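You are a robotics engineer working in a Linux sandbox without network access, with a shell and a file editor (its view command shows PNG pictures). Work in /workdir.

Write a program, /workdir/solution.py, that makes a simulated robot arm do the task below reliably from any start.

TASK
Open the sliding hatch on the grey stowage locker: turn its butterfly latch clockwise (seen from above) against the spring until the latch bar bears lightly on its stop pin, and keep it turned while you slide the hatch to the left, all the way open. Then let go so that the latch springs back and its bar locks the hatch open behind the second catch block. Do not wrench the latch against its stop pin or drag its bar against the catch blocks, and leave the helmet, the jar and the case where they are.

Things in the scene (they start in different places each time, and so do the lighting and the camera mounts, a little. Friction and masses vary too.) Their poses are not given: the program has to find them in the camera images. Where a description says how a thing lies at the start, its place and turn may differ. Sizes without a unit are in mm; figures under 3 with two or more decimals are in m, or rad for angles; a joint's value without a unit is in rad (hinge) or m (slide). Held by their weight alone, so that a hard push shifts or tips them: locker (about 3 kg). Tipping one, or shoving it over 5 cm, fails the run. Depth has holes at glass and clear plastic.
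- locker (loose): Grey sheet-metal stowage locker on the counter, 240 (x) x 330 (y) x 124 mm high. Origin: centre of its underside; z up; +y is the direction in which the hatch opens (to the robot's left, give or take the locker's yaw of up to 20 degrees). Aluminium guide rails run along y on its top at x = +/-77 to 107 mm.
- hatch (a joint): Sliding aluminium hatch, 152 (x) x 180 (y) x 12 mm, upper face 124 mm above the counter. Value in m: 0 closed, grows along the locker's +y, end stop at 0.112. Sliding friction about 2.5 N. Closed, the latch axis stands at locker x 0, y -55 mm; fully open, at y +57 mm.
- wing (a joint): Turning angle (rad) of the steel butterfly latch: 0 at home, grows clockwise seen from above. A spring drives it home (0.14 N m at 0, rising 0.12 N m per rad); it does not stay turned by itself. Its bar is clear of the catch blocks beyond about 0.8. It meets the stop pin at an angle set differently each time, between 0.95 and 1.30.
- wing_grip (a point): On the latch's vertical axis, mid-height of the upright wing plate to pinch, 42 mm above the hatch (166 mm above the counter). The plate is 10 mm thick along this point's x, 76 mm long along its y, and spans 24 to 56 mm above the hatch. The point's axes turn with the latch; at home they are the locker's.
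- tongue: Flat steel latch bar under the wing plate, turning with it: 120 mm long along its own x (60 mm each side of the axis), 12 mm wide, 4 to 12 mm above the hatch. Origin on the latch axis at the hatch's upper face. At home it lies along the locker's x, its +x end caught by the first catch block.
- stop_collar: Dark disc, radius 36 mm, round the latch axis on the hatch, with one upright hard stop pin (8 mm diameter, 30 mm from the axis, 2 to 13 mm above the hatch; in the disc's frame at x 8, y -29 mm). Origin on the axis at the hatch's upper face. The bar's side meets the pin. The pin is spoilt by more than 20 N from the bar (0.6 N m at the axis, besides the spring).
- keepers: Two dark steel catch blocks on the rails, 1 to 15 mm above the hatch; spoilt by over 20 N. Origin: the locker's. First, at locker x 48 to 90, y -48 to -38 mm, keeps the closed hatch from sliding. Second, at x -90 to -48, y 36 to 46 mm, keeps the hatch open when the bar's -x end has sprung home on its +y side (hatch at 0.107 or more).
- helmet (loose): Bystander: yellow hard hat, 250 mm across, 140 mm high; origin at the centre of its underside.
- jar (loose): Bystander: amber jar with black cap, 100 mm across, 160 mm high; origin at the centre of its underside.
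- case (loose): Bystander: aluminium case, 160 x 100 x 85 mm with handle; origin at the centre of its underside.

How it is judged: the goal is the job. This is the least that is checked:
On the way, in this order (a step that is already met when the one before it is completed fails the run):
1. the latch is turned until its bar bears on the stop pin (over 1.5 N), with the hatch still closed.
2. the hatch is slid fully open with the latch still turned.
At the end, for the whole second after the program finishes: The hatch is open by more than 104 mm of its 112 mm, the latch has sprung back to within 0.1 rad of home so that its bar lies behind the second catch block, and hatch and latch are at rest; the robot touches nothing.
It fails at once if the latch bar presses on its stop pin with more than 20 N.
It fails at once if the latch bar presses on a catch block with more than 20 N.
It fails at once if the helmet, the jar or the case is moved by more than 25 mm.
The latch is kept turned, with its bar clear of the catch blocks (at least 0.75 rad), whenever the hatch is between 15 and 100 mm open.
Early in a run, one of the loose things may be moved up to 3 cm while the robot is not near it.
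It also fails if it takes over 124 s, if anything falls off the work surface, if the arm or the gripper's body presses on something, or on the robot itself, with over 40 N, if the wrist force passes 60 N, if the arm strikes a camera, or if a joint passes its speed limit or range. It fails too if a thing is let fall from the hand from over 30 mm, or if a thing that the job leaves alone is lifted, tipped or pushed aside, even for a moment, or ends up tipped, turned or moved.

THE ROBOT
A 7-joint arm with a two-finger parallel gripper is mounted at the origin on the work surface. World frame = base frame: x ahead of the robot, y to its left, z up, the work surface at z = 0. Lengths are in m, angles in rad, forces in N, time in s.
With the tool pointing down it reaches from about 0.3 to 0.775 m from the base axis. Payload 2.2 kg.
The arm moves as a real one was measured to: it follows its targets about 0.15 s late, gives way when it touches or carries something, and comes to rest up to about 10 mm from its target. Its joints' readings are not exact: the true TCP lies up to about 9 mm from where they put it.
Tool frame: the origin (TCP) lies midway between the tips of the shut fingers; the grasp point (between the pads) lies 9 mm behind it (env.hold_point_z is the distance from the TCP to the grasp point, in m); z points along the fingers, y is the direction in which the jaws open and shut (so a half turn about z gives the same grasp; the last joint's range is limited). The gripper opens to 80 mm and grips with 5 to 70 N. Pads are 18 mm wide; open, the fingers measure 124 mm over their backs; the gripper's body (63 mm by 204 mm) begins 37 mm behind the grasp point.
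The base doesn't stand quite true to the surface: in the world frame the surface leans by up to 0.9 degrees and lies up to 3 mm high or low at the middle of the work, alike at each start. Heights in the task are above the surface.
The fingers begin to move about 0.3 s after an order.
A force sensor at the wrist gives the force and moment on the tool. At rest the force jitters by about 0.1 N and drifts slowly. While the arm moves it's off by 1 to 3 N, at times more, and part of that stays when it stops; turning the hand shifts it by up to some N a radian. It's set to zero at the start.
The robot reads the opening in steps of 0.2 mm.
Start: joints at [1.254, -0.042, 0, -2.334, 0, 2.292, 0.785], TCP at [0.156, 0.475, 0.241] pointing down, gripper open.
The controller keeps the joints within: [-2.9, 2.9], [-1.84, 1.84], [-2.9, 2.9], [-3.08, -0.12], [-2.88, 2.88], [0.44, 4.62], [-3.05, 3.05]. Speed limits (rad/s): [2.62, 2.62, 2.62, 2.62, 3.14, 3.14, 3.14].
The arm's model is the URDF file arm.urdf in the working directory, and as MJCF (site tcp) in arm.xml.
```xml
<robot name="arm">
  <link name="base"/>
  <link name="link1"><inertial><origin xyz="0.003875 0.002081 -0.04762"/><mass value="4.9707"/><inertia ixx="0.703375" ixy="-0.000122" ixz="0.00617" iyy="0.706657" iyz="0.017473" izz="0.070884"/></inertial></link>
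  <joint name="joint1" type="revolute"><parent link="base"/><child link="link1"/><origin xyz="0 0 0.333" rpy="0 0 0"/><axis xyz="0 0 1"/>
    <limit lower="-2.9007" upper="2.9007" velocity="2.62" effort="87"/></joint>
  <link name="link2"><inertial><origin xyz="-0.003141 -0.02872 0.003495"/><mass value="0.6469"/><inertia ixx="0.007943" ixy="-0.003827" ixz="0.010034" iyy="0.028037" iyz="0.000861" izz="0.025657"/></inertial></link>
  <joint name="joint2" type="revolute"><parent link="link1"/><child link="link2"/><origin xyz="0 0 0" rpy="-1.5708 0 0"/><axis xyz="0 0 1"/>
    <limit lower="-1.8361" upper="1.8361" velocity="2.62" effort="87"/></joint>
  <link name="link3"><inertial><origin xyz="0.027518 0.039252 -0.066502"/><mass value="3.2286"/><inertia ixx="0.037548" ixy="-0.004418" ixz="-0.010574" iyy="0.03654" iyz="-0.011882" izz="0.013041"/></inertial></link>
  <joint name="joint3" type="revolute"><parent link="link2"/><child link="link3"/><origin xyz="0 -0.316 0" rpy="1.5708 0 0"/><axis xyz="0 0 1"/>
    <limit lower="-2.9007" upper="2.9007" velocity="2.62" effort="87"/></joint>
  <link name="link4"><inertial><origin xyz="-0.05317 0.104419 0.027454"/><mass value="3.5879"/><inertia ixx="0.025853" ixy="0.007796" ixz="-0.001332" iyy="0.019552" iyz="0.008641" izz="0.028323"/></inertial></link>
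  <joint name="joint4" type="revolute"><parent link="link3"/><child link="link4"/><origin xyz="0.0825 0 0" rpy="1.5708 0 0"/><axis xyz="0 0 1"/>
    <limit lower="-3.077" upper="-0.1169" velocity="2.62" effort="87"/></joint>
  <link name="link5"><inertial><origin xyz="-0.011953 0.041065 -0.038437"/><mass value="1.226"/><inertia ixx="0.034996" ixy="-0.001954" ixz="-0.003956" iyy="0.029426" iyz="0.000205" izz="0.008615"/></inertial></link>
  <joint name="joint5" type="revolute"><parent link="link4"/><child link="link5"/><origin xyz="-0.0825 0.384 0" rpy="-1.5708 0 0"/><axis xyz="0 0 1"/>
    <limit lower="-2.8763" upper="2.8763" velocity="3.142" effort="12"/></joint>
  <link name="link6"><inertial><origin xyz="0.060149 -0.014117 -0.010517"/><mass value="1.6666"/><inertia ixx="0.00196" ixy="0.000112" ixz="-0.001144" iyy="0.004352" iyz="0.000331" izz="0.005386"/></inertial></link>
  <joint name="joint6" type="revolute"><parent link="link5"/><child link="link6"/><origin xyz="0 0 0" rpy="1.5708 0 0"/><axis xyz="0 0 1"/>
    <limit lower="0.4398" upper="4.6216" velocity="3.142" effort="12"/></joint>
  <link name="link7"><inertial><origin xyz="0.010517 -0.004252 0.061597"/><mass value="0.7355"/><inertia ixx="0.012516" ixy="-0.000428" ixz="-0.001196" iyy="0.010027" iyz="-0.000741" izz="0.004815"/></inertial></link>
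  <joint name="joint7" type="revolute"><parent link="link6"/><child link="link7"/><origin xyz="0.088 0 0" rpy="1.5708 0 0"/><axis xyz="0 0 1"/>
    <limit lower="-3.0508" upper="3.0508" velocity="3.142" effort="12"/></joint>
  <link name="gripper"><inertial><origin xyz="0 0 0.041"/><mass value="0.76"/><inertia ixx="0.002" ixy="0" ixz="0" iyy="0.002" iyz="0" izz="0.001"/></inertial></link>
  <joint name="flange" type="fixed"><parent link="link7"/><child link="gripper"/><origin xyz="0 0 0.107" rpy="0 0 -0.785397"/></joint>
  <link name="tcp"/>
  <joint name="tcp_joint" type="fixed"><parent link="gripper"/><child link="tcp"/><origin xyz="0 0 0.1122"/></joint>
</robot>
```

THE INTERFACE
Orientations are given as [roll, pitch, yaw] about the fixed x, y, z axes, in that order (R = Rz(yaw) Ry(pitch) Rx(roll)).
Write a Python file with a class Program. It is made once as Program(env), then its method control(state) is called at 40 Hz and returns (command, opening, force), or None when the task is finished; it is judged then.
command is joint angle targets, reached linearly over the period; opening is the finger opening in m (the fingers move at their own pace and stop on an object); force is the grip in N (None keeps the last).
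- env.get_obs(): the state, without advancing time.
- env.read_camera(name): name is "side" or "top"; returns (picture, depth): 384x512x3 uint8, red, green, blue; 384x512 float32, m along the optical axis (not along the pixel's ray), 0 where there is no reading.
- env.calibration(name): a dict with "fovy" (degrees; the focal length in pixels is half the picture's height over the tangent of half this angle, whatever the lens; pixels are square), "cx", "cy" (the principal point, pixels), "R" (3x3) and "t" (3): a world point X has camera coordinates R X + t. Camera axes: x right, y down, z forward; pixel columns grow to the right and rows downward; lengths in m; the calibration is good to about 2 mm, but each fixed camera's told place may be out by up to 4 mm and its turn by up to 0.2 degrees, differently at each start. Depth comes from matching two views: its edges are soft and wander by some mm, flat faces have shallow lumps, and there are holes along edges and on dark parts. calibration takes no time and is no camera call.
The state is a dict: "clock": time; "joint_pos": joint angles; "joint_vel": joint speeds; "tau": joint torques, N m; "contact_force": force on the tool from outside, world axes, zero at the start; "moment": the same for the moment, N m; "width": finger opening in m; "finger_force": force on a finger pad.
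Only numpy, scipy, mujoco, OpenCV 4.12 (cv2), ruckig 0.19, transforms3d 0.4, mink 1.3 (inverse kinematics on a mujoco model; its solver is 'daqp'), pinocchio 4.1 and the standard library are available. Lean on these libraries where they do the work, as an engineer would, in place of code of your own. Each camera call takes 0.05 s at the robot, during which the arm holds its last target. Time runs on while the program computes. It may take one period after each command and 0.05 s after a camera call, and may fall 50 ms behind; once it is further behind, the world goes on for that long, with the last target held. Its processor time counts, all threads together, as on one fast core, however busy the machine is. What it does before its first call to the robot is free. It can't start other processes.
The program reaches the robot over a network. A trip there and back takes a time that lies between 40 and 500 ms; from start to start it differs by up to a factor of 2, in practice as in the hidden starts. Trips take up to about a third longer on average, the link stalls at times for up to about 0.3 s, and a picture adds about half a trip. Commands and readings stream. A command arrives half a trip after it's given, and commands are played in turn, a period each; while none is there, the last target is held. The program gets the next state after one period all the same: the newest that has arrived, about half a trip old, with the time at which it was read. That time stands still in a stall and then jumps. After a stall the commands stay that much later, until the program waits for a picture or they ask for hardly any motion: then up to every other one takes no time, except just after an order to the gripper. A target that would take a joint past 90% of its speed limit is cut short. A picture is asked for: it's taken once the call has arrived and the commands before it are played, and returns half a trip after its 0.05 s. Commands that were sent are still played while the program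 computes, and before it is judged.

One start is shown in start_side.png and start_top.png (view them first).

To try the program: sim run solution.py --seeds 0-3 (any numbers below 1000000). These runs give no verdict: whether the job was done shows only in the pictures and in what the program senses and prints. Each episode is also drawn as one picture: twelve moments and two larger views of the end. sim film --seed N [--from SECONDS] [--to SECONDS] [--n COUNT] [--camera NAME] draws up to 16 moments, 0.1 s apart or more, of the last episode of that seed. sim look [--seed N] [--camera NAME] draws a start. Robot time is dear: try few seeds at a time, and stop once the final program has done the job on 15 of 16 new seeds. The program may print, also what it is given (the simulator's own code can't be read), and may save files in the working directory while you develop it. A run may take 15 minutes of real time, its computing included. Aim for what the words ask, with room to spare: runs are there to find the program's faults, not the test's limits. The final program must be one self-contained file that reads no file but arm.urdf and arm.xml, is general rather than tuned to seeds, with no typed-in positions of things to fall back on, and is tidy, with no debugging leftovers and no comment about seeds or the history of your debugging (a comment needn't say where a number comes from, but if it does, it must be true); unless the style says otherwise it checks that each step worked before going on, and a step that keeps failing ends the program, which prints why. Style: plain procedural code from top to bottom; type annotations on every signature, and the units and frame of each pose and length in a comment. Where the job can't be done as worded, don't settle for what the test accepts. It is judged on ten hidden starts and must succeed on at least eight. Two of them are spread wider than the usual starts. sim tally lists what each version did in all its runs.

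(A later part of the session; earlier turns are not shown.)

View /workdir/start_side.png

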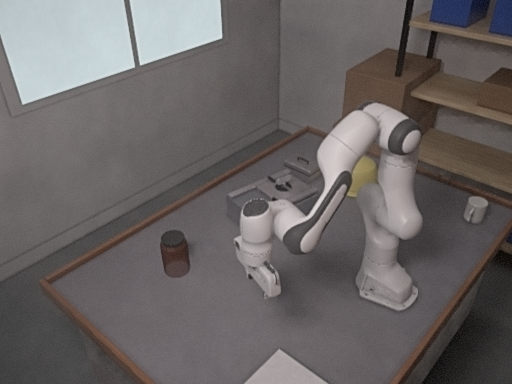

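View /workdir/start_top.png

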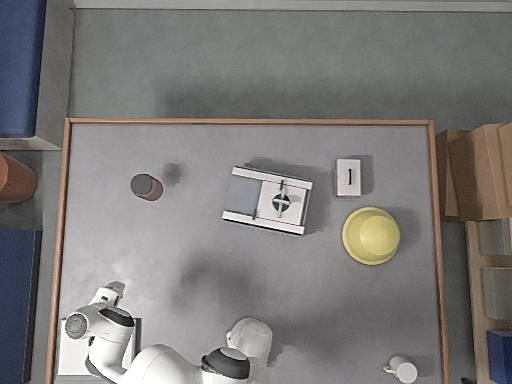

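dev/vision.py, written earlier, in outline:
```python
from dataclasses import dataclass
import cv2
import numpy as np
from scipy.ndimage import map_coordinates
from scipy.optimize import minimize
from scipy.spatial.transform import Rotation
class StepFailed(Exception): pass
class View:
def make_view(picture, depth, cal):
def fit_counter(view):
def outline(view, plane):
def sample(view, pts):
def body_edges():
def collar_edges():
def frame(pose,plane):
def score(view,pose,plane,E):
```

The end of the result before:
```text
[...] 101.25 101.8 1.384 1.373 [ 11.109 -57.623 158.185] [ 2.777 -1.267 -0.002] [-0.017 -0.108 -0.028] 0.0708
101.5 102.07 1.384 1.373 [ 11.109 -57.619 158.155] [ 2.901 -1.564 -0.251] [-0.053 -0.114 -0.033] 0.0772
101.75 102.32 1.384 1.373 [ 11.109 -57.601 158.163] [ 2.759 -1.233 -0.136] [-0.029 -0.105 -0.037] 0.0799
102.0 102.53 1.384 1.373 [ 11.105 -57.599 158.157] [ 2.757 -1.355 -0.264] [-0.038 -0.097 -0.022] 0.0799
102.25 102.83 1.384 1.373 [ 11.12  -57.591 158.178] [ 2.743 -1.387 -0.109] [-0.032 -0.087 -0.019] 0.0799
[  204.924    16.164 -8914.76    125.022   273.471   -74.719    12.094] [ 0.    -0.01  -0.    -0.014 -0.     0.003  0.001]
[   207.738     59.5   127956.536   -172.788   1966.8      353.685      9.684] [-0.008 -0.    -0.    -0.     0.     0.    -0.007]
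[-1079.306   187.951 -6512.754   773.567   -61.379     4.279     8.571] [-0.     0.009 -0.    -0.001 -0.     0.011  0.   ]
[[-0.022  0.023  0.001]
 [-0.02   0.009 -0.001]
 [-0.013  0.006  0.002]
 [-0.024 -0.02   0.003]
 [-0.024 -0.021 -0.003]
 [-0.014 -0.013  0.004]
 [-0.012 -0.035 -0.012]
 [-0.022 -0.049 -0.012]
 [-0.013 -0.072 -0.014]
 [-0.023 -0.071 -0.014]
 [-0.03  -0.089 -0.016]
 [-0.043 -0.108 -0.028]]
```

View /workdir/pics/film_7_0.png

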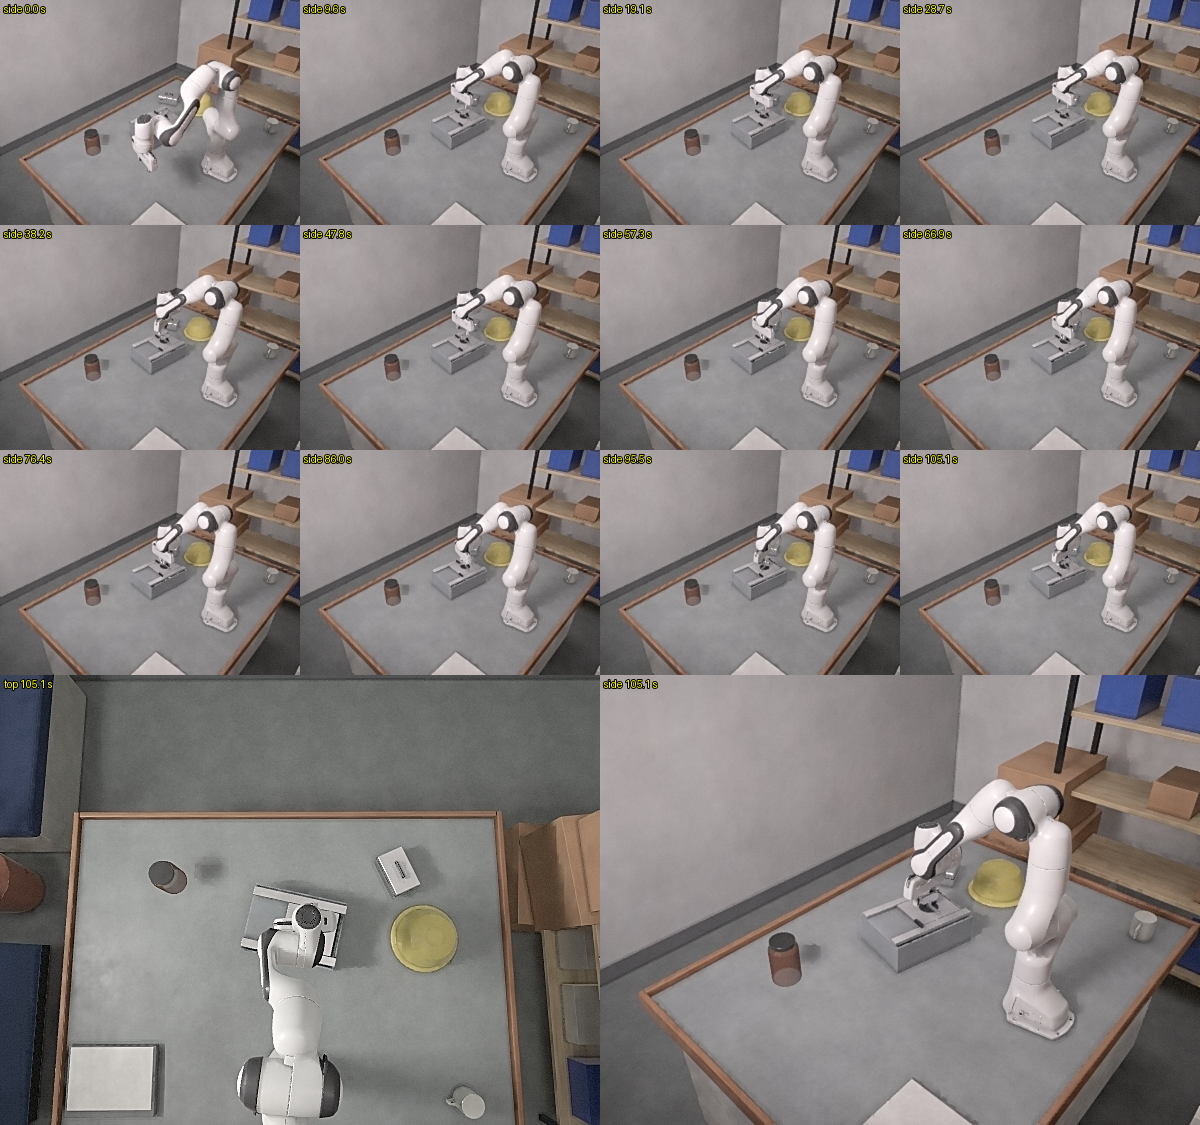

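```bash
cd /workdir; sim film --seed 0 --from 80 --to 105 --n 4 --camera side; sim film --seed 0 --from 80 --to 105 --n 4 --camera top; sim film --seed 0 --n 1 --camera x; python - <<'E'
import pickle,numpy as np
np.set_printoptions(precision=3,suppress=True,linewidth=220)
L=pickle.load(open('data/exp.pkl','rb'))
for i in list(range(2160,2175))+list(range(3296,3325,1))+list(range(3832,3876,2))+list(range(3938,3952)):
    l=L[i];print(i/40,round(l['clock'],2),round(np.pi/2-l['m'][3],3),l['m'][:3]*1000,l['F'],l['M'],l['tau'],round(l['width'],4),round(l['finger_force'],1))
E
ls pics
```

```text
picture: /workdir/pics/part_0_0.png
picture: /workdir/pics/part_1_0.png
54.0 54.27 0.0 [ -1.951 -55.09  158.987] [-0.461 -0.214 -0.23 ] [-0.029  0.005  0.009] [ -0.753 -26.514  -0.072  18.947  -0.198   3.23   -0.376] 0.0385 0.0
54.025 54.27 0.0 [ -1.936 -55.088 159.01 ] [-0.475 -0.133 -0.339] [-0.045  0.011  0.012] [ -0.757 -26.54   -0.098  18.962  -0.218   3.147  -0.415] 0.0377 0.0
54.05 54.3 0.0 [ -1.924 -55.093 159.026] [-0.468 -0.089 -0.31 ] [-0.04   0.003  0.006] [ -0.78  -26.513  -0.06   18.996  -0.224   3.137  -0.358] 0.0352 0.0
54.075 54.33 0.0 [ -1.944 -55.081 159.004] [-0.512 -0.08  -0.316] [-0.037  0.004  0.01 ] [ -0.729 -26.515  -0.054  18.971  -0.235   3.194  -0.38 ] 0.0327 0.0
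54.1 54.37 0.0 [ -1.939 -55.093 159.004] [-0.503 -0.044 -0.284] [-0.035 -0.001  0.001] [ -0.774 -26.524  -0.083  18.982  -0.194   3.21   -0.373] 0.0286 0.0
54.125 54.39 0.0 [ -1.942 -55.078 159.009] [-0.588 -0.083 -0.258] [-0.032 -0.006 -0.   ] [ -0.712 -26.518  -0.068  18.938  -0.235   3.143  -0.371] 0.0261 0.0
54.15 54.42 0.0 [ -1.67  -55.075 159.063] [ 8.229 -0.4   -6.651] [-0.207 -1.772  0.021] [ -0.751 -26.271  -0.087  18.289  -0.234   2.337  -0.291] 0.0236 4.1
54.175 54.45 0.0 [ -0.514 -55.089 159.142] [ 5.216  0.617 -4.191] [ 0.    -1.215  0.   ] [ -0.71  -26.458  -0.053  18.106  -0.196   2.413  -0.377] 0.0203 2.9
54.2 54.48 0.0 [  0.263 -55.113 159.057] [ 3.837  0.066 -1.968] [-0.017 -1.025  0.01 ] [ -0.7   -26.636  -0.014  17.894  -0.157   2.223  -0.369] 0.0178 2.3
54.225 54.5 -0.0 [  1.019 -55.079 158.986] [ 4.451 -0.031 -1.438] [-0.08  -1.119  0.017] [ -0.687 -26.586  -0.011  17.632  -0.191   2.098  -0.335] 0.0153 2.6
54.25 54.52 -0.0 [  1.769 -55.103 158.987] [ 4.858  0.279 -3.007] [-0.035 -1.261 -0.01 ] [ -0.658 -26.619   0.013  17.397  -0.177   2.092  -0.337] 0.0128 2.9
54.275 54.55 -0.0 [  2.375 -55.105 158.937] [ 4.8   -0.277 -1.8  ] [-0.032 -1.169  0.011] [ -0.672 -26.726  -0.004  17.395  -0.214   2.086  -0.349] 0.0101 2.7
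54.3 54.57 -0.0 [  2.599 -55.107 158.911] [-3.873  0.624  5.354] [0.171 0.768 0.024] [ -0.685 -26.715  -0.014  17.742  -0.238   2.378  -0.339] 0.0099 8.0
54.325 54.58 -0.0 [  2.587 -55.129 158.884] [-3.831 -0.06   4.88 ] [-0.102  0.61   0.05 ] [ -0.666 -26.602  -0.055  17.827  -0.201   2.322  -0.338] 0.0099 8.0
54.35 54.61 -0.0 [  2.588 -55.135 158.901] [-3.692  0.914  5.754] [0.222 0.606 0.016] [ -0.768 -26.612  -0.015  17.852  -0.229   2.326  -0.367] 0.0099 8.0
82.4 82.8 -0.003 [  2.349 -55.197 158.8  ] [1.478 2.175 4.596] [ 0.432 -0.676  0.004] [ -0.819 -26.775  -0.166  16.187  -0.011   2.098   0.07 ] 0.0097 59.9
82.425 82.83 -0.003 [  2.355 -55.196 158.809] [1.46  2.273 4.629] [ 0.424 -0.69  -0.007] [ -0.839 -26.775  -0.17   16.143  -0.018   2.108   0.078] 0.0097 59.9
82.45 82.85 -0.003 [  2.355 -55.202 158.803] [1.474 2.277 4.575] [ 0.431 -0.685 -0.001] [ -0.832 -26.777  -0.222  16.165   0.045   2.116   0.163] 0.0097 59.9
82.475 82.87 -0.003 [  2.342 -55.185 158.797] [1.542 2.274 4.676] [ 0.434 -0.68  -0.003] [ -0.938 -26.799  -0.274  16.138   0.02    2.036   0.179] 0.0097 59.9
82.5 82.89 -0.003 [  2.34  -55.202 158.789] [1.389 2.266 4.575] [ 0.435 -0.682 -0.005] [ -0.902 -26.789  -0.33   16.178   0.077   2.079   0.232] 0.0097 59.9
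82.525 82.92 -0.003 [  2.345 -55.202 158.789] [1.491 2.315 4.6  ] [ 0.431 -0.682  0.002] [ -0.933 -26.708  -0.286  16.153   0.086   2.073   0.256] 0.0097 59.9
82.55 82.92 -0.003 [  2.37  -55.214 158.82 ] [1.492 2.186 4.594] [ 0.434 -0.687 -0.006] [ -0.994 -26.745  -0.289  16.148   0.068   2.074   0.317] 0.0097 59.9
82.575 82.95 -0.003 [  2.37  -55.186 158.81 ] [1.478 2.232 4.524] [ 0.435 -0.695 -0.004] [ -1.    -26.755  -0.374  16.143   0.141   2.108   0.347] 0.0097 59.9
82.6 82.97 -0.003 [  2.342 -55.193 158.8  ] [1.57  2.296 4.584] [ 0.43  -0.683  0.011] [ -1.06  -26.777  -0.369  16.137   0.159   2.08    0.412] 0.0097 59.9
82.625 83.0 -0.003 [  2.366 -55.223 158.803] [1.505 2.168 4.655] [ 0.433 -0.69   0.003] [ -1.03  -26.788  -0.38   16.175   0.158   2.092   0.416] 0.0097 59.9
82.65 83.05 -0.001 [  2.368 -55.206 158.81 ] [1.678 2.146 4.627] [ 0.419 -0.681  0.056] [ -1.071 -26.784  -0.4    16.145   0.197   2.05    0.418] 0.0097 59.9
82.675 83.08 -0.0 [  2.37  -55.193 158.806] [1.621 2.202 4.399] [ 0.416 -0.706  0.074] [ -1.09  -26.804  -0.403  16.192   0.217   2.124   0.479] 0.0097 59.9
82.7 83.08 -0.0 [  2.37  -55.193 158.806] [1.621 2.202 4.399] [ 0.416 -0.706  0.074] [ -1.09  -26.804  -0.403  16.192   0.217   2.124   0.479] 0.0097 59.9
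82.725 83.09 0.0 [  2.375 -55.198 158.809] [1.697 2.014 4.377] [ 0.417 -0.702  0.095] [ -1.07  -26.773  -0.44   16.177   0.173   2.104   0.479] 0.0097 59.9
82.75 83.12 0.001 [  2.373 -55.194 158.809] [1.871 2.216 4.522] [ 0.405 -0.732  0.125] [ -1.114 -26.792  -0.478  16.205   0.164   2.056   0.479] 0.0097 59.9
82.775 83.14 0.002 [  2.385 -55.211 158.831] [1.984 2.163 4.112] [ 0.401 -0.727  0.159] [ -1.111 -26.726  -0.475  16.178   0.205   2.05    0.568] 0.0097 59.9
82.8 83.17 0.004 [  2.369 -55.187 158.802] [2.105 1.937 4.114] [ 0.395 -0.741  0.192] [ -1.131 -26.752  -0.456  16.198   0.26    2.069   0.604] 0.0097 60.0
82.825 83.19 0.005 [  2.393 -55.182 158.826] [2.307 2.011 3.612] [ 0.384 -0.798  0.19 ] [ -1.13  -26.729  -0.465  16.187   0.224   2.021   0.631] 0.0097 60.0
82.85 83.22 0.006 [  2.422 -55.189 158.832] [2.491 1.963 3.043] [ 0.39  -0.839  0.202] [ -1.174 -26.735  -0.519  16.158   0.199   2.029   0.595] 0.0097 60.0
82.875 83.28 0.01 [  2.486 -55.21  158.852] [3.701 1.944 2.045] [ 0.356 -1.001  0.209] [ -1.16  -26.706  -0.51   16.172   0.236   2.      0.598] 0.0097 60.0
82.9 83.3 0.012 [  2.542 -55.208 158.887] [4.058 1.79  1.093] [ 0.345 -1.065  0.21 ] [ -1.141 -26.746  -0.524  16.134   0.252   1.999   0.621] 0.0097 60.0
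82.925 83.31 0.012 [  2.54  -55.207 158.871] [4.082 1.771 0.941] [ 0.336 -1.084  0.223] [ -1.17  -26.688  -0.483  16.15    0.255   1.987   0.623] 0.0097 60.0
82.95 83.33 0.014 [  2.575 -55.188 158.899] [4.177 1.572 0.515] [ 0.326 -1.118  0.224] [ -1.129 -26.723  -0.508  16.124   0.253   1.978   0.61 ] 0.0097 60.0
82.975 83.35 0.016 [  2.591 -55.169 158.897] [ 4.188  1.672 -0.181] [ 0.314 -1.182  0.234] [ -1.155 -26.669  -0.495  16.141   0.259   1.969   0.615] 0.0097 60.0
83.0 83.38 0.018 [  2.639 -55.17  158.914] [ 4.561  1.485 -1.023] [ 0.287 -1.242  0.233] [ -1.144 -26.704  -0.509  16.108   0.259   1.957   0.587] 0.0097 60.0
83.025 83.4 0.02 [  2.638 -55.211 158.907] [ 3.737  1.357 -0.531] [ 0.241 -1.127  0.223] [ -1.165 -26.716  -0.544  16.149   0.203   2.046   0.683] 0.0097 60.0
83.05 83.42 0.022 [  2.662 -55.216 158.922] [ 3.424  1.459 -0.18 ] [ 0.188 -1.037  0.225] [ -1.19  -26.688  -0.492  16.145   0.277   1.991   0.579] 0.0097 60.0
83.075 83.45 0.024 [  2.667 -55.188 158.931] [ 3.876  1.207 -0.532] [ 0.15 -1.19  0.23] [ -1.188 -26.713  -0.538  16.157   0.272   2.002   0.643] 0.0097 60.0
83.1 83.5 0.029 [  2.637 -55.197 158.914] [ 3.605  0.829 -0.365] [ 0.088 -1.113  0.232] [ -1.156 -26.702  -0.487  16.142   0.222   2.041   0.659] 0.0097 60.0
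95.8 96.26 1.278 [ 12.639 -58.339 159.015] [ 3.833 -4.651 -0.614] [-0.787 -0.86   0.344] [  0.12  -27.096   0.567  18.694   0.29    2.034   0.719] 0.0097 60.1
95.85 96.31 1.283 [ 12.7   -58.33  159.043] [ 3.867 -4.525 -0.705] [-0.788 -0.843  0.345] [  0.131 -27.06    0.539  18.705   0.201   2.027   0.712] 0.0097 60.1
95.9 96.36 1.288 [ 12.705 -58.331 159.015] [ 3.905 -4.447 -0.887] [-0.773 -0.846  0.363] [  0.135 -27.089   0.548  18.679   0.247   2.062   0.73 ] 0.0097 60.1
95.95 96.39 1.291 [ 12.73  -58.333 159.02 ] [ 3.823 -4.101 -0.827] [-0.774 -0.841  0.384] [  0.096 -27.092   0.543  18.675   0.269   2.053   0.801] 0.0097 60.1
96.0 96.44 1.295 [ 12.773 -58.316 159.029] [ 3.703 -3.637 -0.91 ] [-0.759 -0.821  0.429] [  0.118 -27.093   0.503  18.72    0.3     2.033   0.835] 0.0097 60.2
96.05 96.49 1.299 [ 12.796 -58.324 159.026] [ 3.198 -3.936 -0.76 ] [-0.746 -0.808  0.459] [  0.069 -27.122   0.494  18.726   0.355   2.044   0.869] 0.0097 60.2
96.1 96.53 1.302 [ 12.817 -58.328 159.023] [ 3.029 -3.975 -0.674] [-0.743 -0.79   0.509] [  0.07  -27.093   0.49   18.732   0.389   2.055   0.888] 0.0097 60.3
96.15 96.57 1.304 [ 12.84  -58.31  159.031] [ 3.042 -3.853 -0.466] [-0.731 -0.777  0.545] [  0.015 -27.088   0.465  18.733   0.341   2.044   0.954] 0.0097 60.3
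96.2 96.65 1.31 [ 12.867 -58.338 159.03 ] [ 2.223 -3.605 -0.039] [-0.65  -0.588  0.593] [ -0.035 -27.045   0.391  18.722   0.351   2.074   1.028] 0.0097 60.4
96.25 96.71 1.315 [ 12.86  -58.329 159.029] [ 1.266 -2.651  0.91 ] [-0.462 -0.329  0.603] [ -0.006 -27.088   0.407  18.834   0.386   2.072   1.01 ] 0.0097 60.4
96.3 96.76 1.319 [ 12.868 -58.328 159.022] [ 0.926 -2.696  0.95 ] [-0.434 -0.301  0.636] [ -0.029 -27.061   0.381  18.785   0.444   2.018   1.052] 0.0097 60.4
96.35 96.8 1.322 [ 12.881 -58.336 159.032] [ 0.968 -2.632  0.687] [-0.393 -0.275  0.645] [ -0.078 -27.047   0.366  18.873   0.439   2.062   1.075] 0.0097 60.4
96.4 96.85 1.326 [ 12.87  -58.326 159.034] [ 0.837 -2.163  0.893] [-0.318 -0.251  0.663] [ -0.041 -27.041   0.391  18.841   0.41    2.077   1.049] 0.0097 60.5
96.45 96.9 1.33 [ 12.892 -58.336 159.056] [ 0.908 -2.007  0.829] [-0.286 -0.218  0.648] [ -0.101 -27.089   0.375  18.898   0.391   2.062   1.07 ] 0.0097 60.5
96.5 96.94 1.334 [ 12.851 -58.32  159.014] [ 0.979 -2.337  0.846] [-0.283 -0.226  0.646] [ -0.018 -27.077   0.336  18.951   0.371   2.078   1.039] 0.0097 60.4
96.55 96.99 1.339 [ 12.863 -58.344 159.023] [ 0.935 -2.075  0.969] [-0.286 -0.237  0.611] [ -0.012 -27.072   0.43   18.908   0.375   2.099   0.982] 0.0097 60.4
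96.6 97.06 1.343 [ 12.86  -58.348 159.019] [ 1.066 -1.983  1.163] [-0.273 -0.261  0.59 ] [ -0.035 -27.068   0.411  18.921   0.402   2.057   0.957] 0.0097 60.3
96.65 97.11 1.345 [ 12.867 -58.314 159.023] [ 1.375 -2.278  1.172] [-0.293 -0.26   0.562] [  0.029 -27.081   0.428  18.937   0.392   2.073   0.929] 0.0097 60.3
96.7 97.14 1.346 [ 12.877 -58.321 159.026] [ 1.831 -2.244  1.217] [-0.287 -0.283  0.582] [ -0.028 -27.069   0.397  18.909   0.372   2.06    0.95 ] 0.0097 60.3
96.75 97.19 1.347 [ 12.846 -58.331 159.016] [ 1.621 -2.54   1.086] [-0.335 -0.315  0.598] [ -0.074 -27.055   0.387  18.893   0.403   2.073   1.008] 0.0097 60.4
96.8 97.25 1.348 [ 12.867 -58.369 159.031] [ 1.744 -2.613  1.034] [-0.351 -0.312  0.608] [ -0.058 -27.079   0.361  18.869   0.402   2.049   1.008] 0.0097 60.4
96.85 97.31 1.348 [ 12.872 -58.352 159.018] [ 1.727 -2.674  1.025] [-0.361 -0.324  0.61 ] [ -0.016 -27.06    0.396  18.914   0.38    2.111   1.022] 0.0097 60.4
98.45 98.91 1.348 [ 12.887 -58.323 159.037] [ 1.738 -2.542  0.977] [-0.367 -0.317  0.599] [ -0.005 -27.09    0.359  18.889   0.426   2.083   1.006] 0.0097 60.4
98.475 98.93 1.348 [ 12.852 -58.32  159.016] [ 1.799 -2.664  0.974] [-0.357 -0.32   0.608] [ -0.09  -27.066   0.421  18.906   0.407   2.074   1.014] 0.0097 60.4
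98.5 98.96 1.348 [ 12.859 -58.303 159.02 ] [ 1.812 -2.669  1.052] [-0.363 -0.31   0.592] [ -0.049 -27.087   0.317  18.903   0.452   2.096   1.031] 0.0097 60.4
98.525 98.98 1.348 [ 12.861 -58.323 159.018] [ 1.706 -2.6    0.999] [-0.364 -0.316  0.6  ] [ -0.001 -27.061   0.391  18.892   0.375   2.06    1.022] 0.0097 60.4
98.55 99.01 1.348 [ 12.868 -58.324 159.028] [ 1.687 -2.649  1.003] [-0.365 -0.314  0.603] [ -0.09  -27.092   0.403  18.903   0.415   2.088   0.956] 0.0097 60.4
98.575 99.03 1.348 [ 12.873 -58.334 159.03 ] [ 1.752 -2.678  1.006] [-0.358 -0.324  0.609] [ -0.071 -27.042   0.394  18.893   0.394   2.135   0.943] 0.0097 60.4
98.6 99.05 1.348 [ 12.869 -58.332 159.019] [ 1.785 -2.722  0.932] [-0.356 -0.304  0.61 ] [ -0.057 -27.046   0.388  18.888   0.38    2.026   1.007] 0.0097 59.8
98.625 99.06 1.348 [ 12.875 -58.338 159.035] [ 1.633 -1.888  1.547] [-0.132 -0.234  0.552] [ -0.041 -27.089   0.418  18.912   0.39    2.065   1.007] 0.0097 47.1
98.65 99.08 1.348 [ 12.856 -58.225 159.011] [-2.096  0.076  4.527] [0.457 0.689 0.311] [ -0.129 -27.087   0.182  18.912   0.328   2.09    0.833] 0.0101 14.9
98.675 99.11 1.35 [ 12.871 -57.947 159.04 ] [-1.593  0.786  4.844] [0.589 0.769 0.154] [ -0.212 -27.083   0.042  18.932   0.215   2.079   0.635] 0.0106 7.7
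98.7 99.16 1.355 [ 12.514 -56.998 158.896] [-2.754  1.164  5.988] [0.608 1.111 0.141] [ -0.623 -27.244  -0.619  19.193   0.165   2.291   0.517] 0.0114 6.5
98.725 99.18 1.357 [ 12.319 -56.46  158.828] [-3.616  1.369  6.233] [0.648 1.187 0.124] [ -0.831 -27.343  -0.842  19.198   0.171   2.367   0.492] 0.012 5.9
98.75 99.21 1.358 [ 12.118 -55.953 158.752] [-4.084  1.177  5.571] [0.661 1.24  0.125] [ -0.978 -27.363  -0.986  19.265   0.229   2.461   0.521] 0.0126 5.5
98.775 99.22 1.359 [ 11.97  -55.652 158.7  ] [-4.112  1.051  5.428] [0.672 1.243 0.131] [ -0.982 -27.42   -1.079  19.315   0.184   2.42    0.482] 0.013 5.1
film_7_0.png
part_0_0.png
part_1_0.png
refused: cameras: side, top
```

View /workdir/pics/part_0_0.png

View /workdir/pics/part_1_0.png

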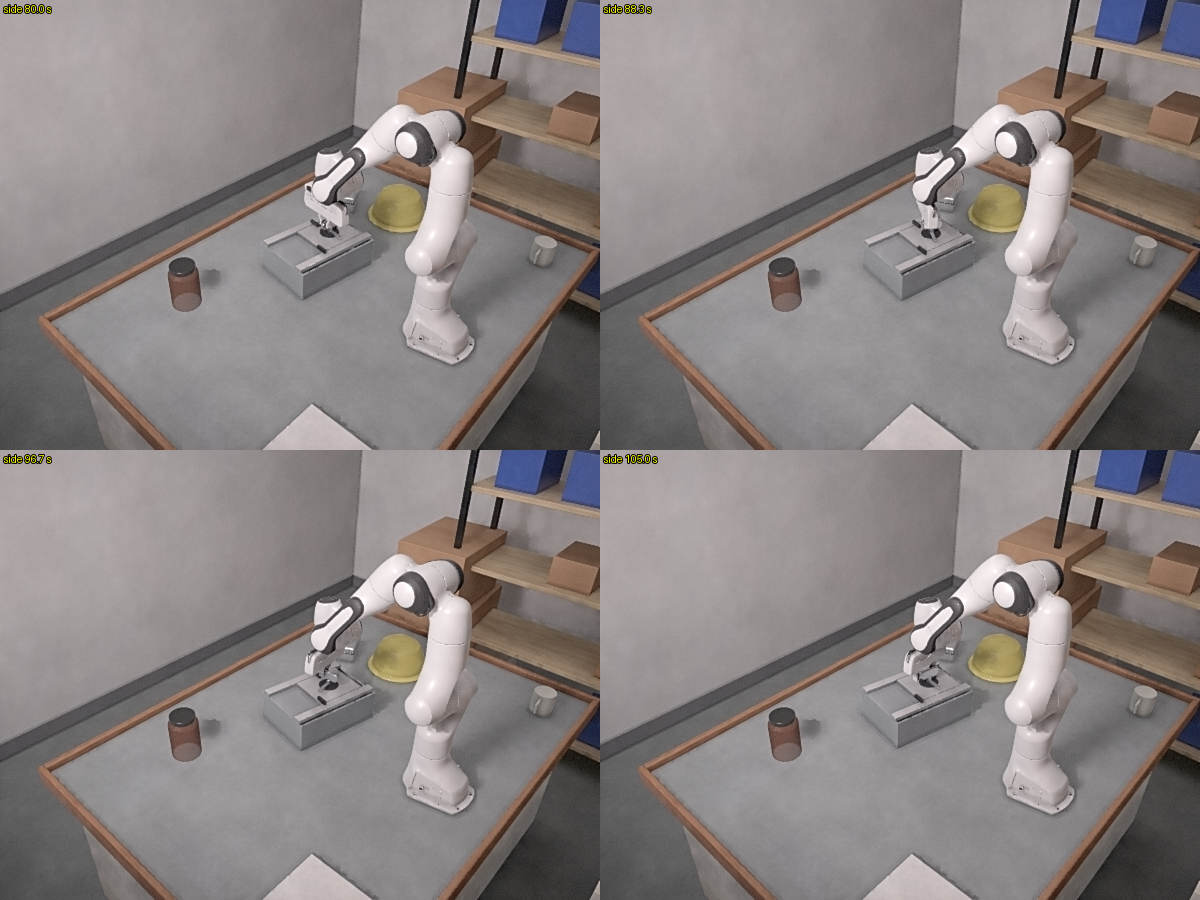

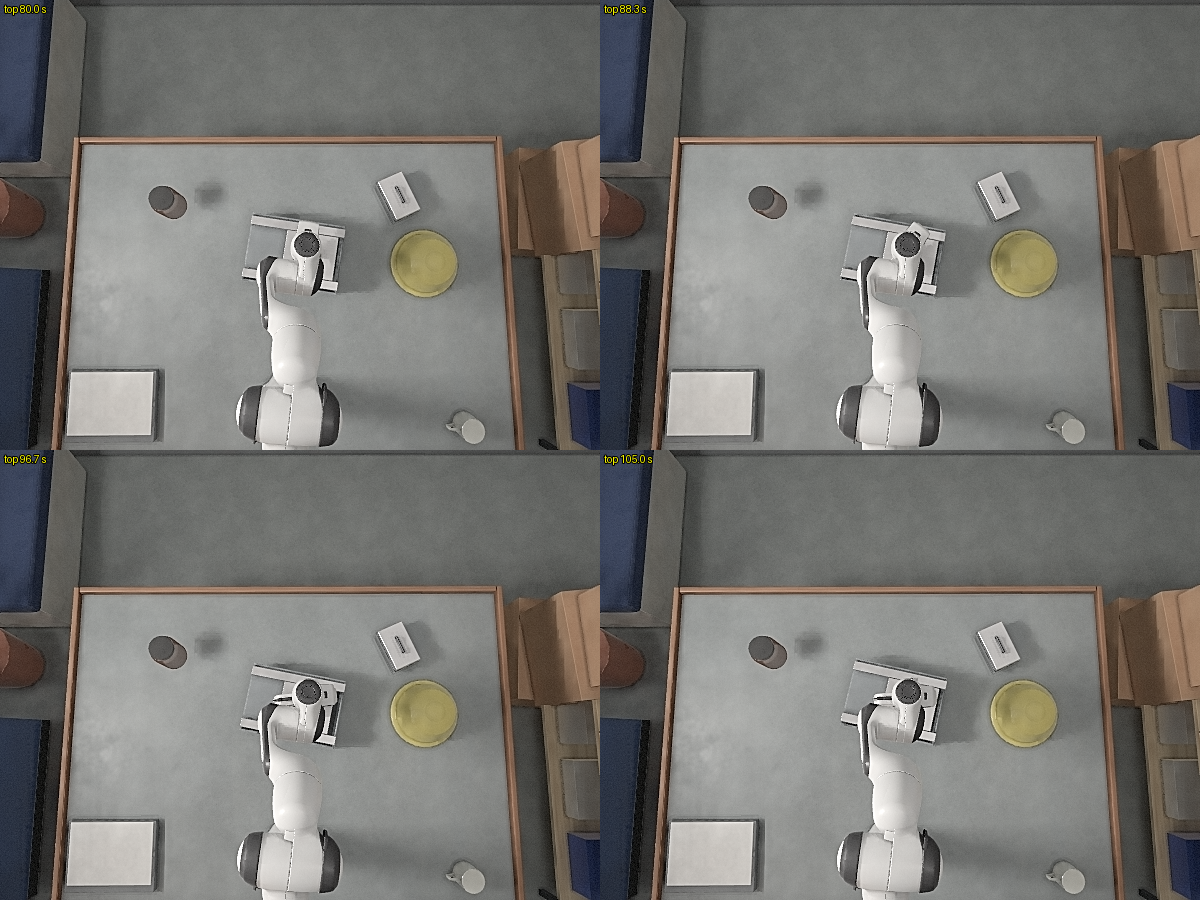

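```bash
cd /workdir; sim film --seed 0 --from 53 --to 82 --n 4 --camera top;sim film --seed 0 --from 85 --to 96 --n 4 --camera top; sim film --seed 0 --from 98.5 --to 103 --n 4 --camera top; cat > dev/ff.py <<'E'
import sys; sys.path.insert(0,'dev')
from vision import *
import pickle
np.set_printoptions(precision=4,suppress=True)
d=pickle.load(open('data/g_379171.pkl','rb')); v=make_view(*d['top'][0],d['caltop']); pl=fit_counter(v)
p=np.array([.48,-.0034,-.152]); out=[]
for f in (2,3,4):
    im=cv2.imread(f'pics/part_{f}_0.png'); row=[]
    for r in (0,1):
        for c in (0,1):
            t=im[r*450:r*450+450,c*600:c*600+600]; row.append(cv2.resize(t[200:310,230:360],None,fx=3.3,fy=3.3,interpolation=cv2.INTER_CUBIC))
            v=make_view(cv2.resize(t,(512,384),interpolation=cv2.INTER_AREA)[...,::-1].copy(),d['top'][0][1],d['caltop']); v.hidden[215:,217:278]=1; v.hidden[190:,232:287]=1
            p,s=refine(v,p,pl,body_edges()); print(p,s)
    out.append(np.hstack(row))
cv2.imwrite('a.png',np.vstack(out))
E
python dev/ff.py
```

View /workdir/a.png

```text
picture: /workdir/pics/part_2_0.png
picture: /workdir/pics/part_3_0.png
picture: /workdir/pics/part_4_0.png
[ 0.4834 -0.0107 -0.1527] 0.21532925923665364
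[ 0.4802 -0.0111 -0.16  ] 0.20530988057454427
[ 0.4802 -0.0111 -0.16  ] 0.20575575510660807
[ 0.4802 -0.0111 -0.16  ] 0.20595527648925782
[ 0.4773 -0.0113 -0.1747] 0.19075531005859375
[ 0.4738 -0.0076 -0.197 ] 0.17599774678548177
[ 0.4724 -0.0087 -0.2046] 0.17971338907877604
[ 0.4723 -0.0087 -0.2052] 0.17756017049153647
[ 0.4738 -0.0076 -0.2394] 0.18475772857666015
[ 0.482  -0.0111 -0.2355] 0.2064608383178711
[ 0.4864 -0.0107 -0.2308] 0.21608362833658853
[ 0.4864 -0.0107 -0.2308] 0.21606602986653645
```

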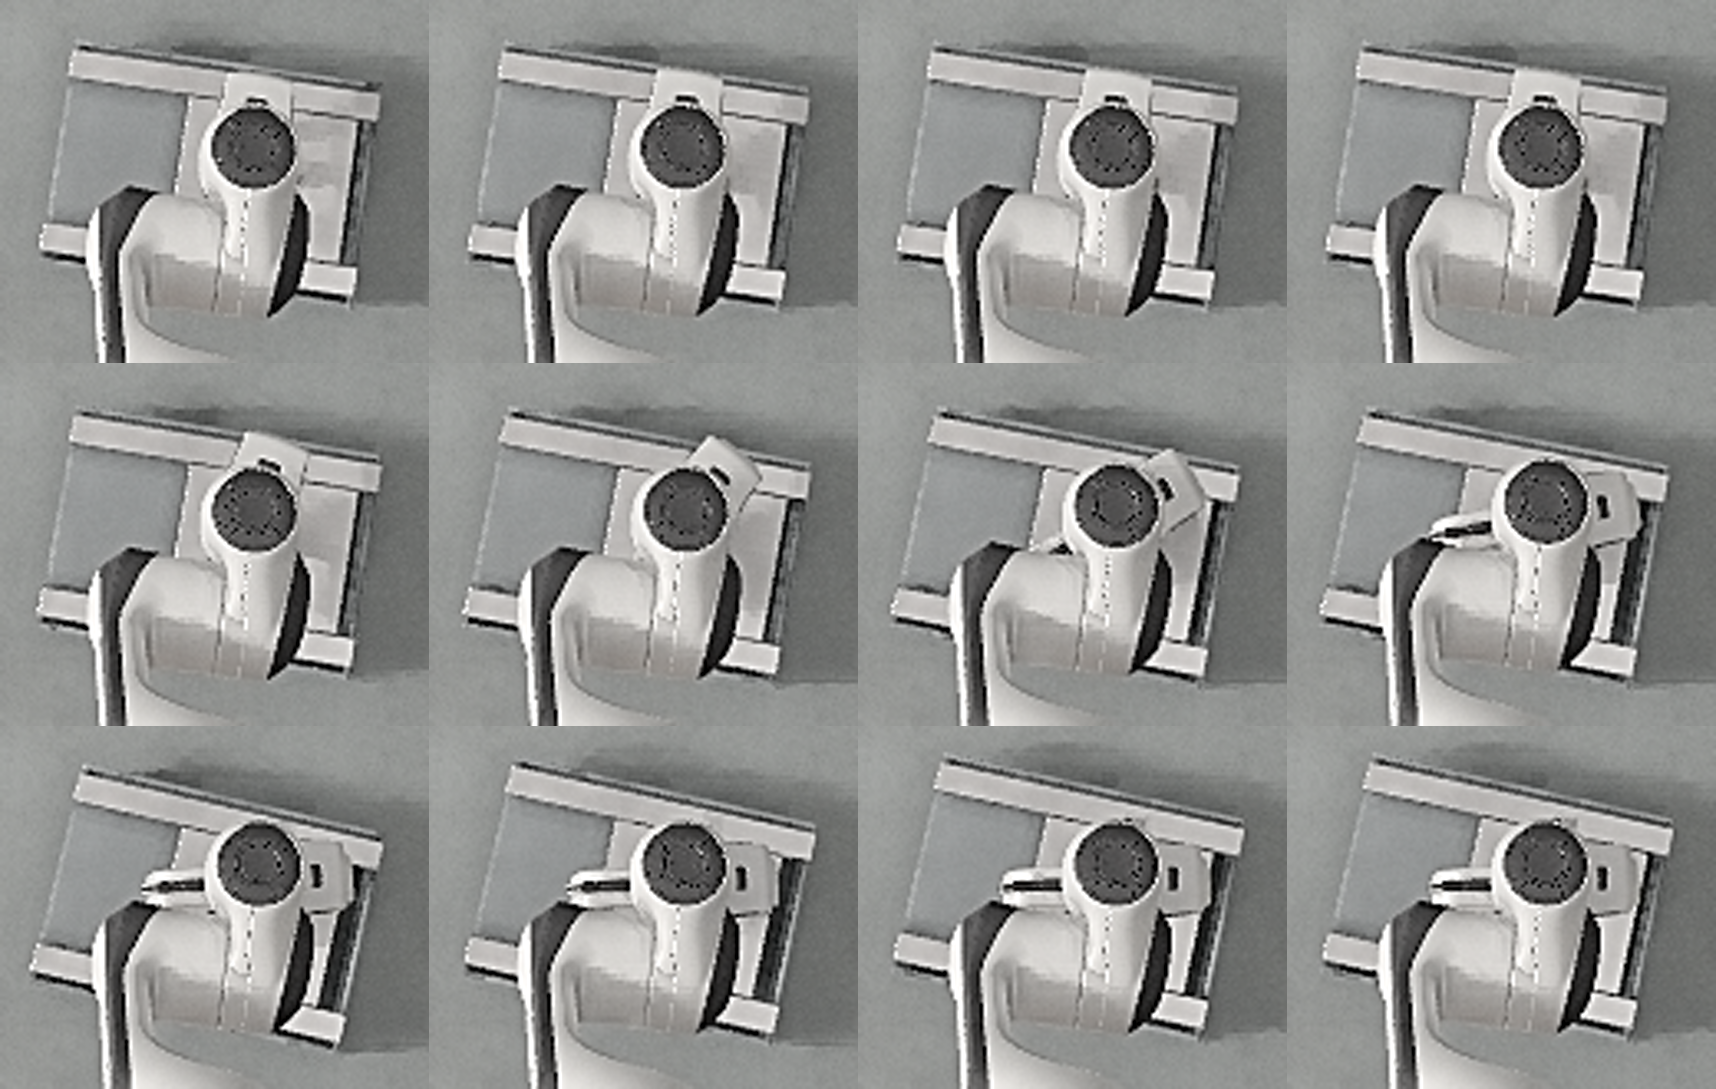

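```bash
cd /workdir; sim film --seed 0 --from 0 --to 4.5 --n 16 --camera top; cat > dev/idn.py <<'E'
import pickle,sys,numpy as np,mujoco
np.set_printoptions(precision=2,suppress=True,linewidth=200)
L=pickle.load(open(sys.argv[1],'rb'));A=lambda k:np.array([l[k] for l in L])
m=mujoco.MjModel.from_xml_path('arm.xml');d=mujoco.MjData(m)
q,qc,tau,v=A('joint_pos'),A('q'),A('tau'),A('joint_vel');X=[];Y=[];R=[]
for i in range(len(L)):
    d.qpos[:]=q[i];mujoco.mj_forward(m,d);J=np.zeros((6,7));mujoco.mj_jacSite(m,d,J[:3],J[3:],0);r=tau[i]-d.qfrc_bias;R.append(r)
    if i>40 and abs(qc[i-30:i]-qc[i]).max()<3e-4 and abs(v[i]).max()<.006:
        e=qc[i]-q[i];X.append(np.c_[np.diag(e),J[:3].T@J[:3]@e,J[3:].T@J[3:]@e,np.eye(7)]);Y.append(r)
X=np.vstack(X);Y=np.hstack(Y);k=np.linalg.lstsq(X,Y,rcond=None)[0];print(k,(X@k-Y).reshape(-1,7).std(0))
R=np.array(R);free=(A('finger_force')==0)
for j in range(7):
  for lo,hi in((.008,.05),(.05,.3)):
    print(j+1,lo,[ (np.percentile(R[s,j],[10,50,90]),int(s.sum())) for s in (free&(v[:,j]>lo)&(v[:,j]<hi),free&(v[:,j]<-lo)&(v[:,j]>-hi)) if s.sum()])
E
python dev/idn.py data/exp.pkl
```

View /workdir/pics/part_5_0.png

```text
picture: /workdir/pics/part_5_0.png
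[ 37.62  61.22  56.84  27.44   8.75  22.8   16.24 546.     7.77   0.33  -0.16   0.31  -0.26  -0.25  -0.16  -0.03] [0.09 0.08 0.09 0.22 0.08 0.14 0.03]
1 0.008 [(array([1.13, 1.2 , 1.26]), 290), (array([-0.88, -0.8 , -0.65]), 146)]
1 0.05 [(array([-1.19, -0.74, -0.41]), 127)]
2 0.008 [(array([0.31, 0.36, 0.4 ]), 324), (array([-2.67, -2.57, -2.49]), 197)]
2 0.05 [(array([0.  , 0.23, 1.17]), 79), (array([-2.9 , -2.13, -1.54]), 58)]
3 0.008 [(array([1.02, 1.04, 1.17]), 73), (array([-0.94, -0.82, -0.66]), 71)]
3 0.05 []
4 0.008 [(array([1.14, 1.21, 1.25]), 259), (array([-0.29, -0.23, -0.16]), 232)]
4 0.05 [(array([1.03, 1.11, 1.49]), 52), (array([-0.48, -0.14, -0.06]), 62)]
5 0.008 [(array([-0.95, -0.9 , -0.89]), 9)]
5 0.05 []
6 0.008 [(array([0.87, 0.89, 0.92]), 50), (array([-0.84, -0.81, -0.79]), 58)]
6 0.05 [(array([0.86, 0.89, 0.92]), 77)]
7 0.008 [(array([0.34, 0.37, 0.4 ]), 285), (array([-0.4 , -0.37, -0.35]), 66)]
7 0.05 [(array([0.35, 0.38, 0.41]), 242), (array([-0.44, -0.37, -0.33]), 67)]
```

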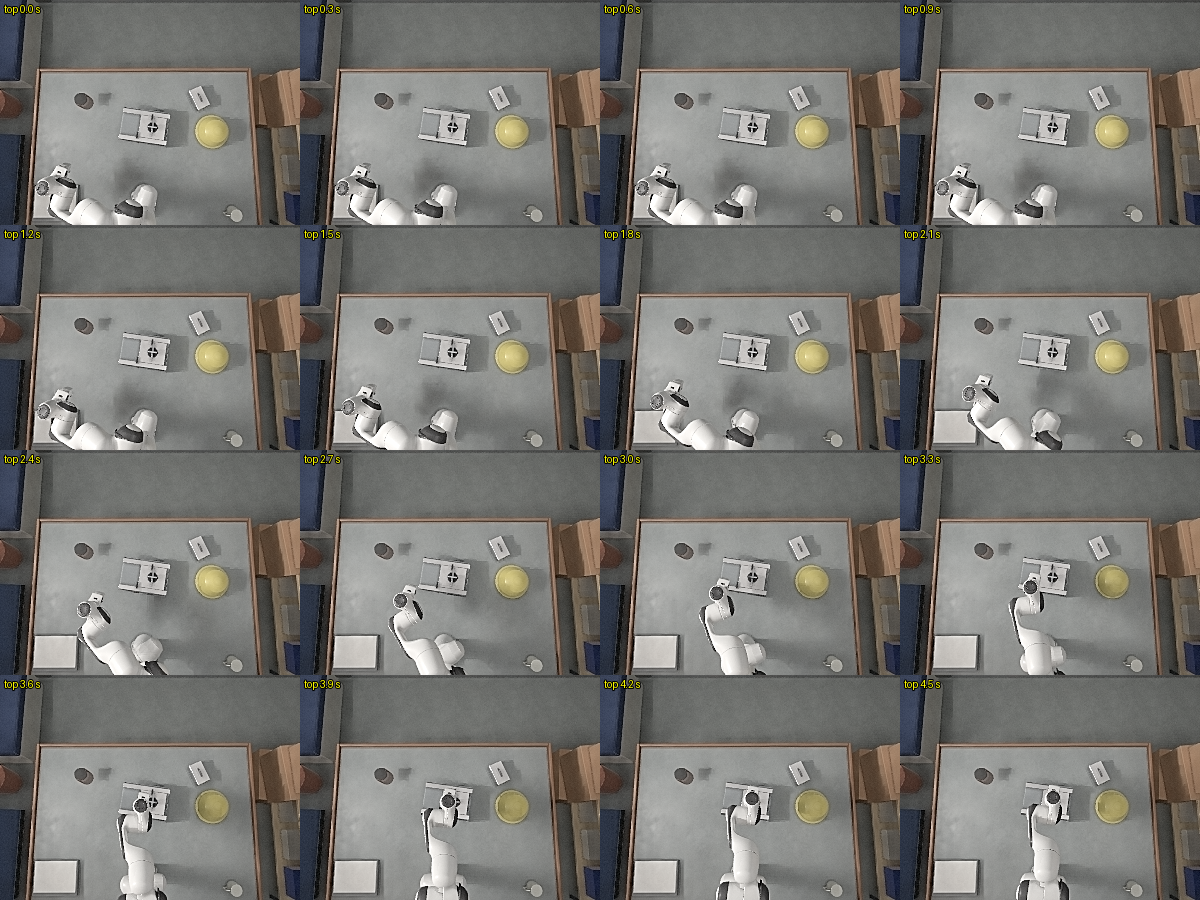

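```bash
cd /workdir; sim film --seed 0 --from 3 --to 18 --n 16 --camera top; sim film --seed 0 --from 8 --to 53 --n 16 --camera top; python - <<'E'
import cv2,numpy as np
out=[]
for f in (5,6,7):
    im=cv2.imread(f'pics/part_{f}_0.png');T=[cv2.resize(im[r*225+100:r*225+152,c*300+112:c*300+180],None,fx=3,fy=3,interpolation=2) for r in range(4) for c in range(4)]
    print([round(float(abs(t[15:60,:70].astype(float)-T[0][15:60,:70]).mean()),1) for t in T])
    out+=[np.hstack(T[:8]),np.hstack(T[8:])]
cv2.imwrite('a.png',np.vstack(out))
E
```

View /workdir/a.png

```text
picture: /workdir/pics/part_6_0.png
picture: /workdir/pics/part_7_0.png
[0.0, 0.0, 0.0, 0.0, 0.1, 0.4, 1.0, 1.0, 1.1, 1.3, 1.3, 0.8, 2.0, 11.6, 11.5, 11.6]
[0.0, 11.9, 12.2, 12.2, 12.4, 12.4, 12.4, 12.5, 12.5, 12.3, 12.3, 12.5, 12.5, 12.4, 12.4, 12.5]
[0.0, 0.8, 0.3, 1.1, 1.1, 0.1, 0.8, 0.6, 0.3, 0.7, 1.1, 3.0, 18.0, 0.8, 1.2, 1.5]
```

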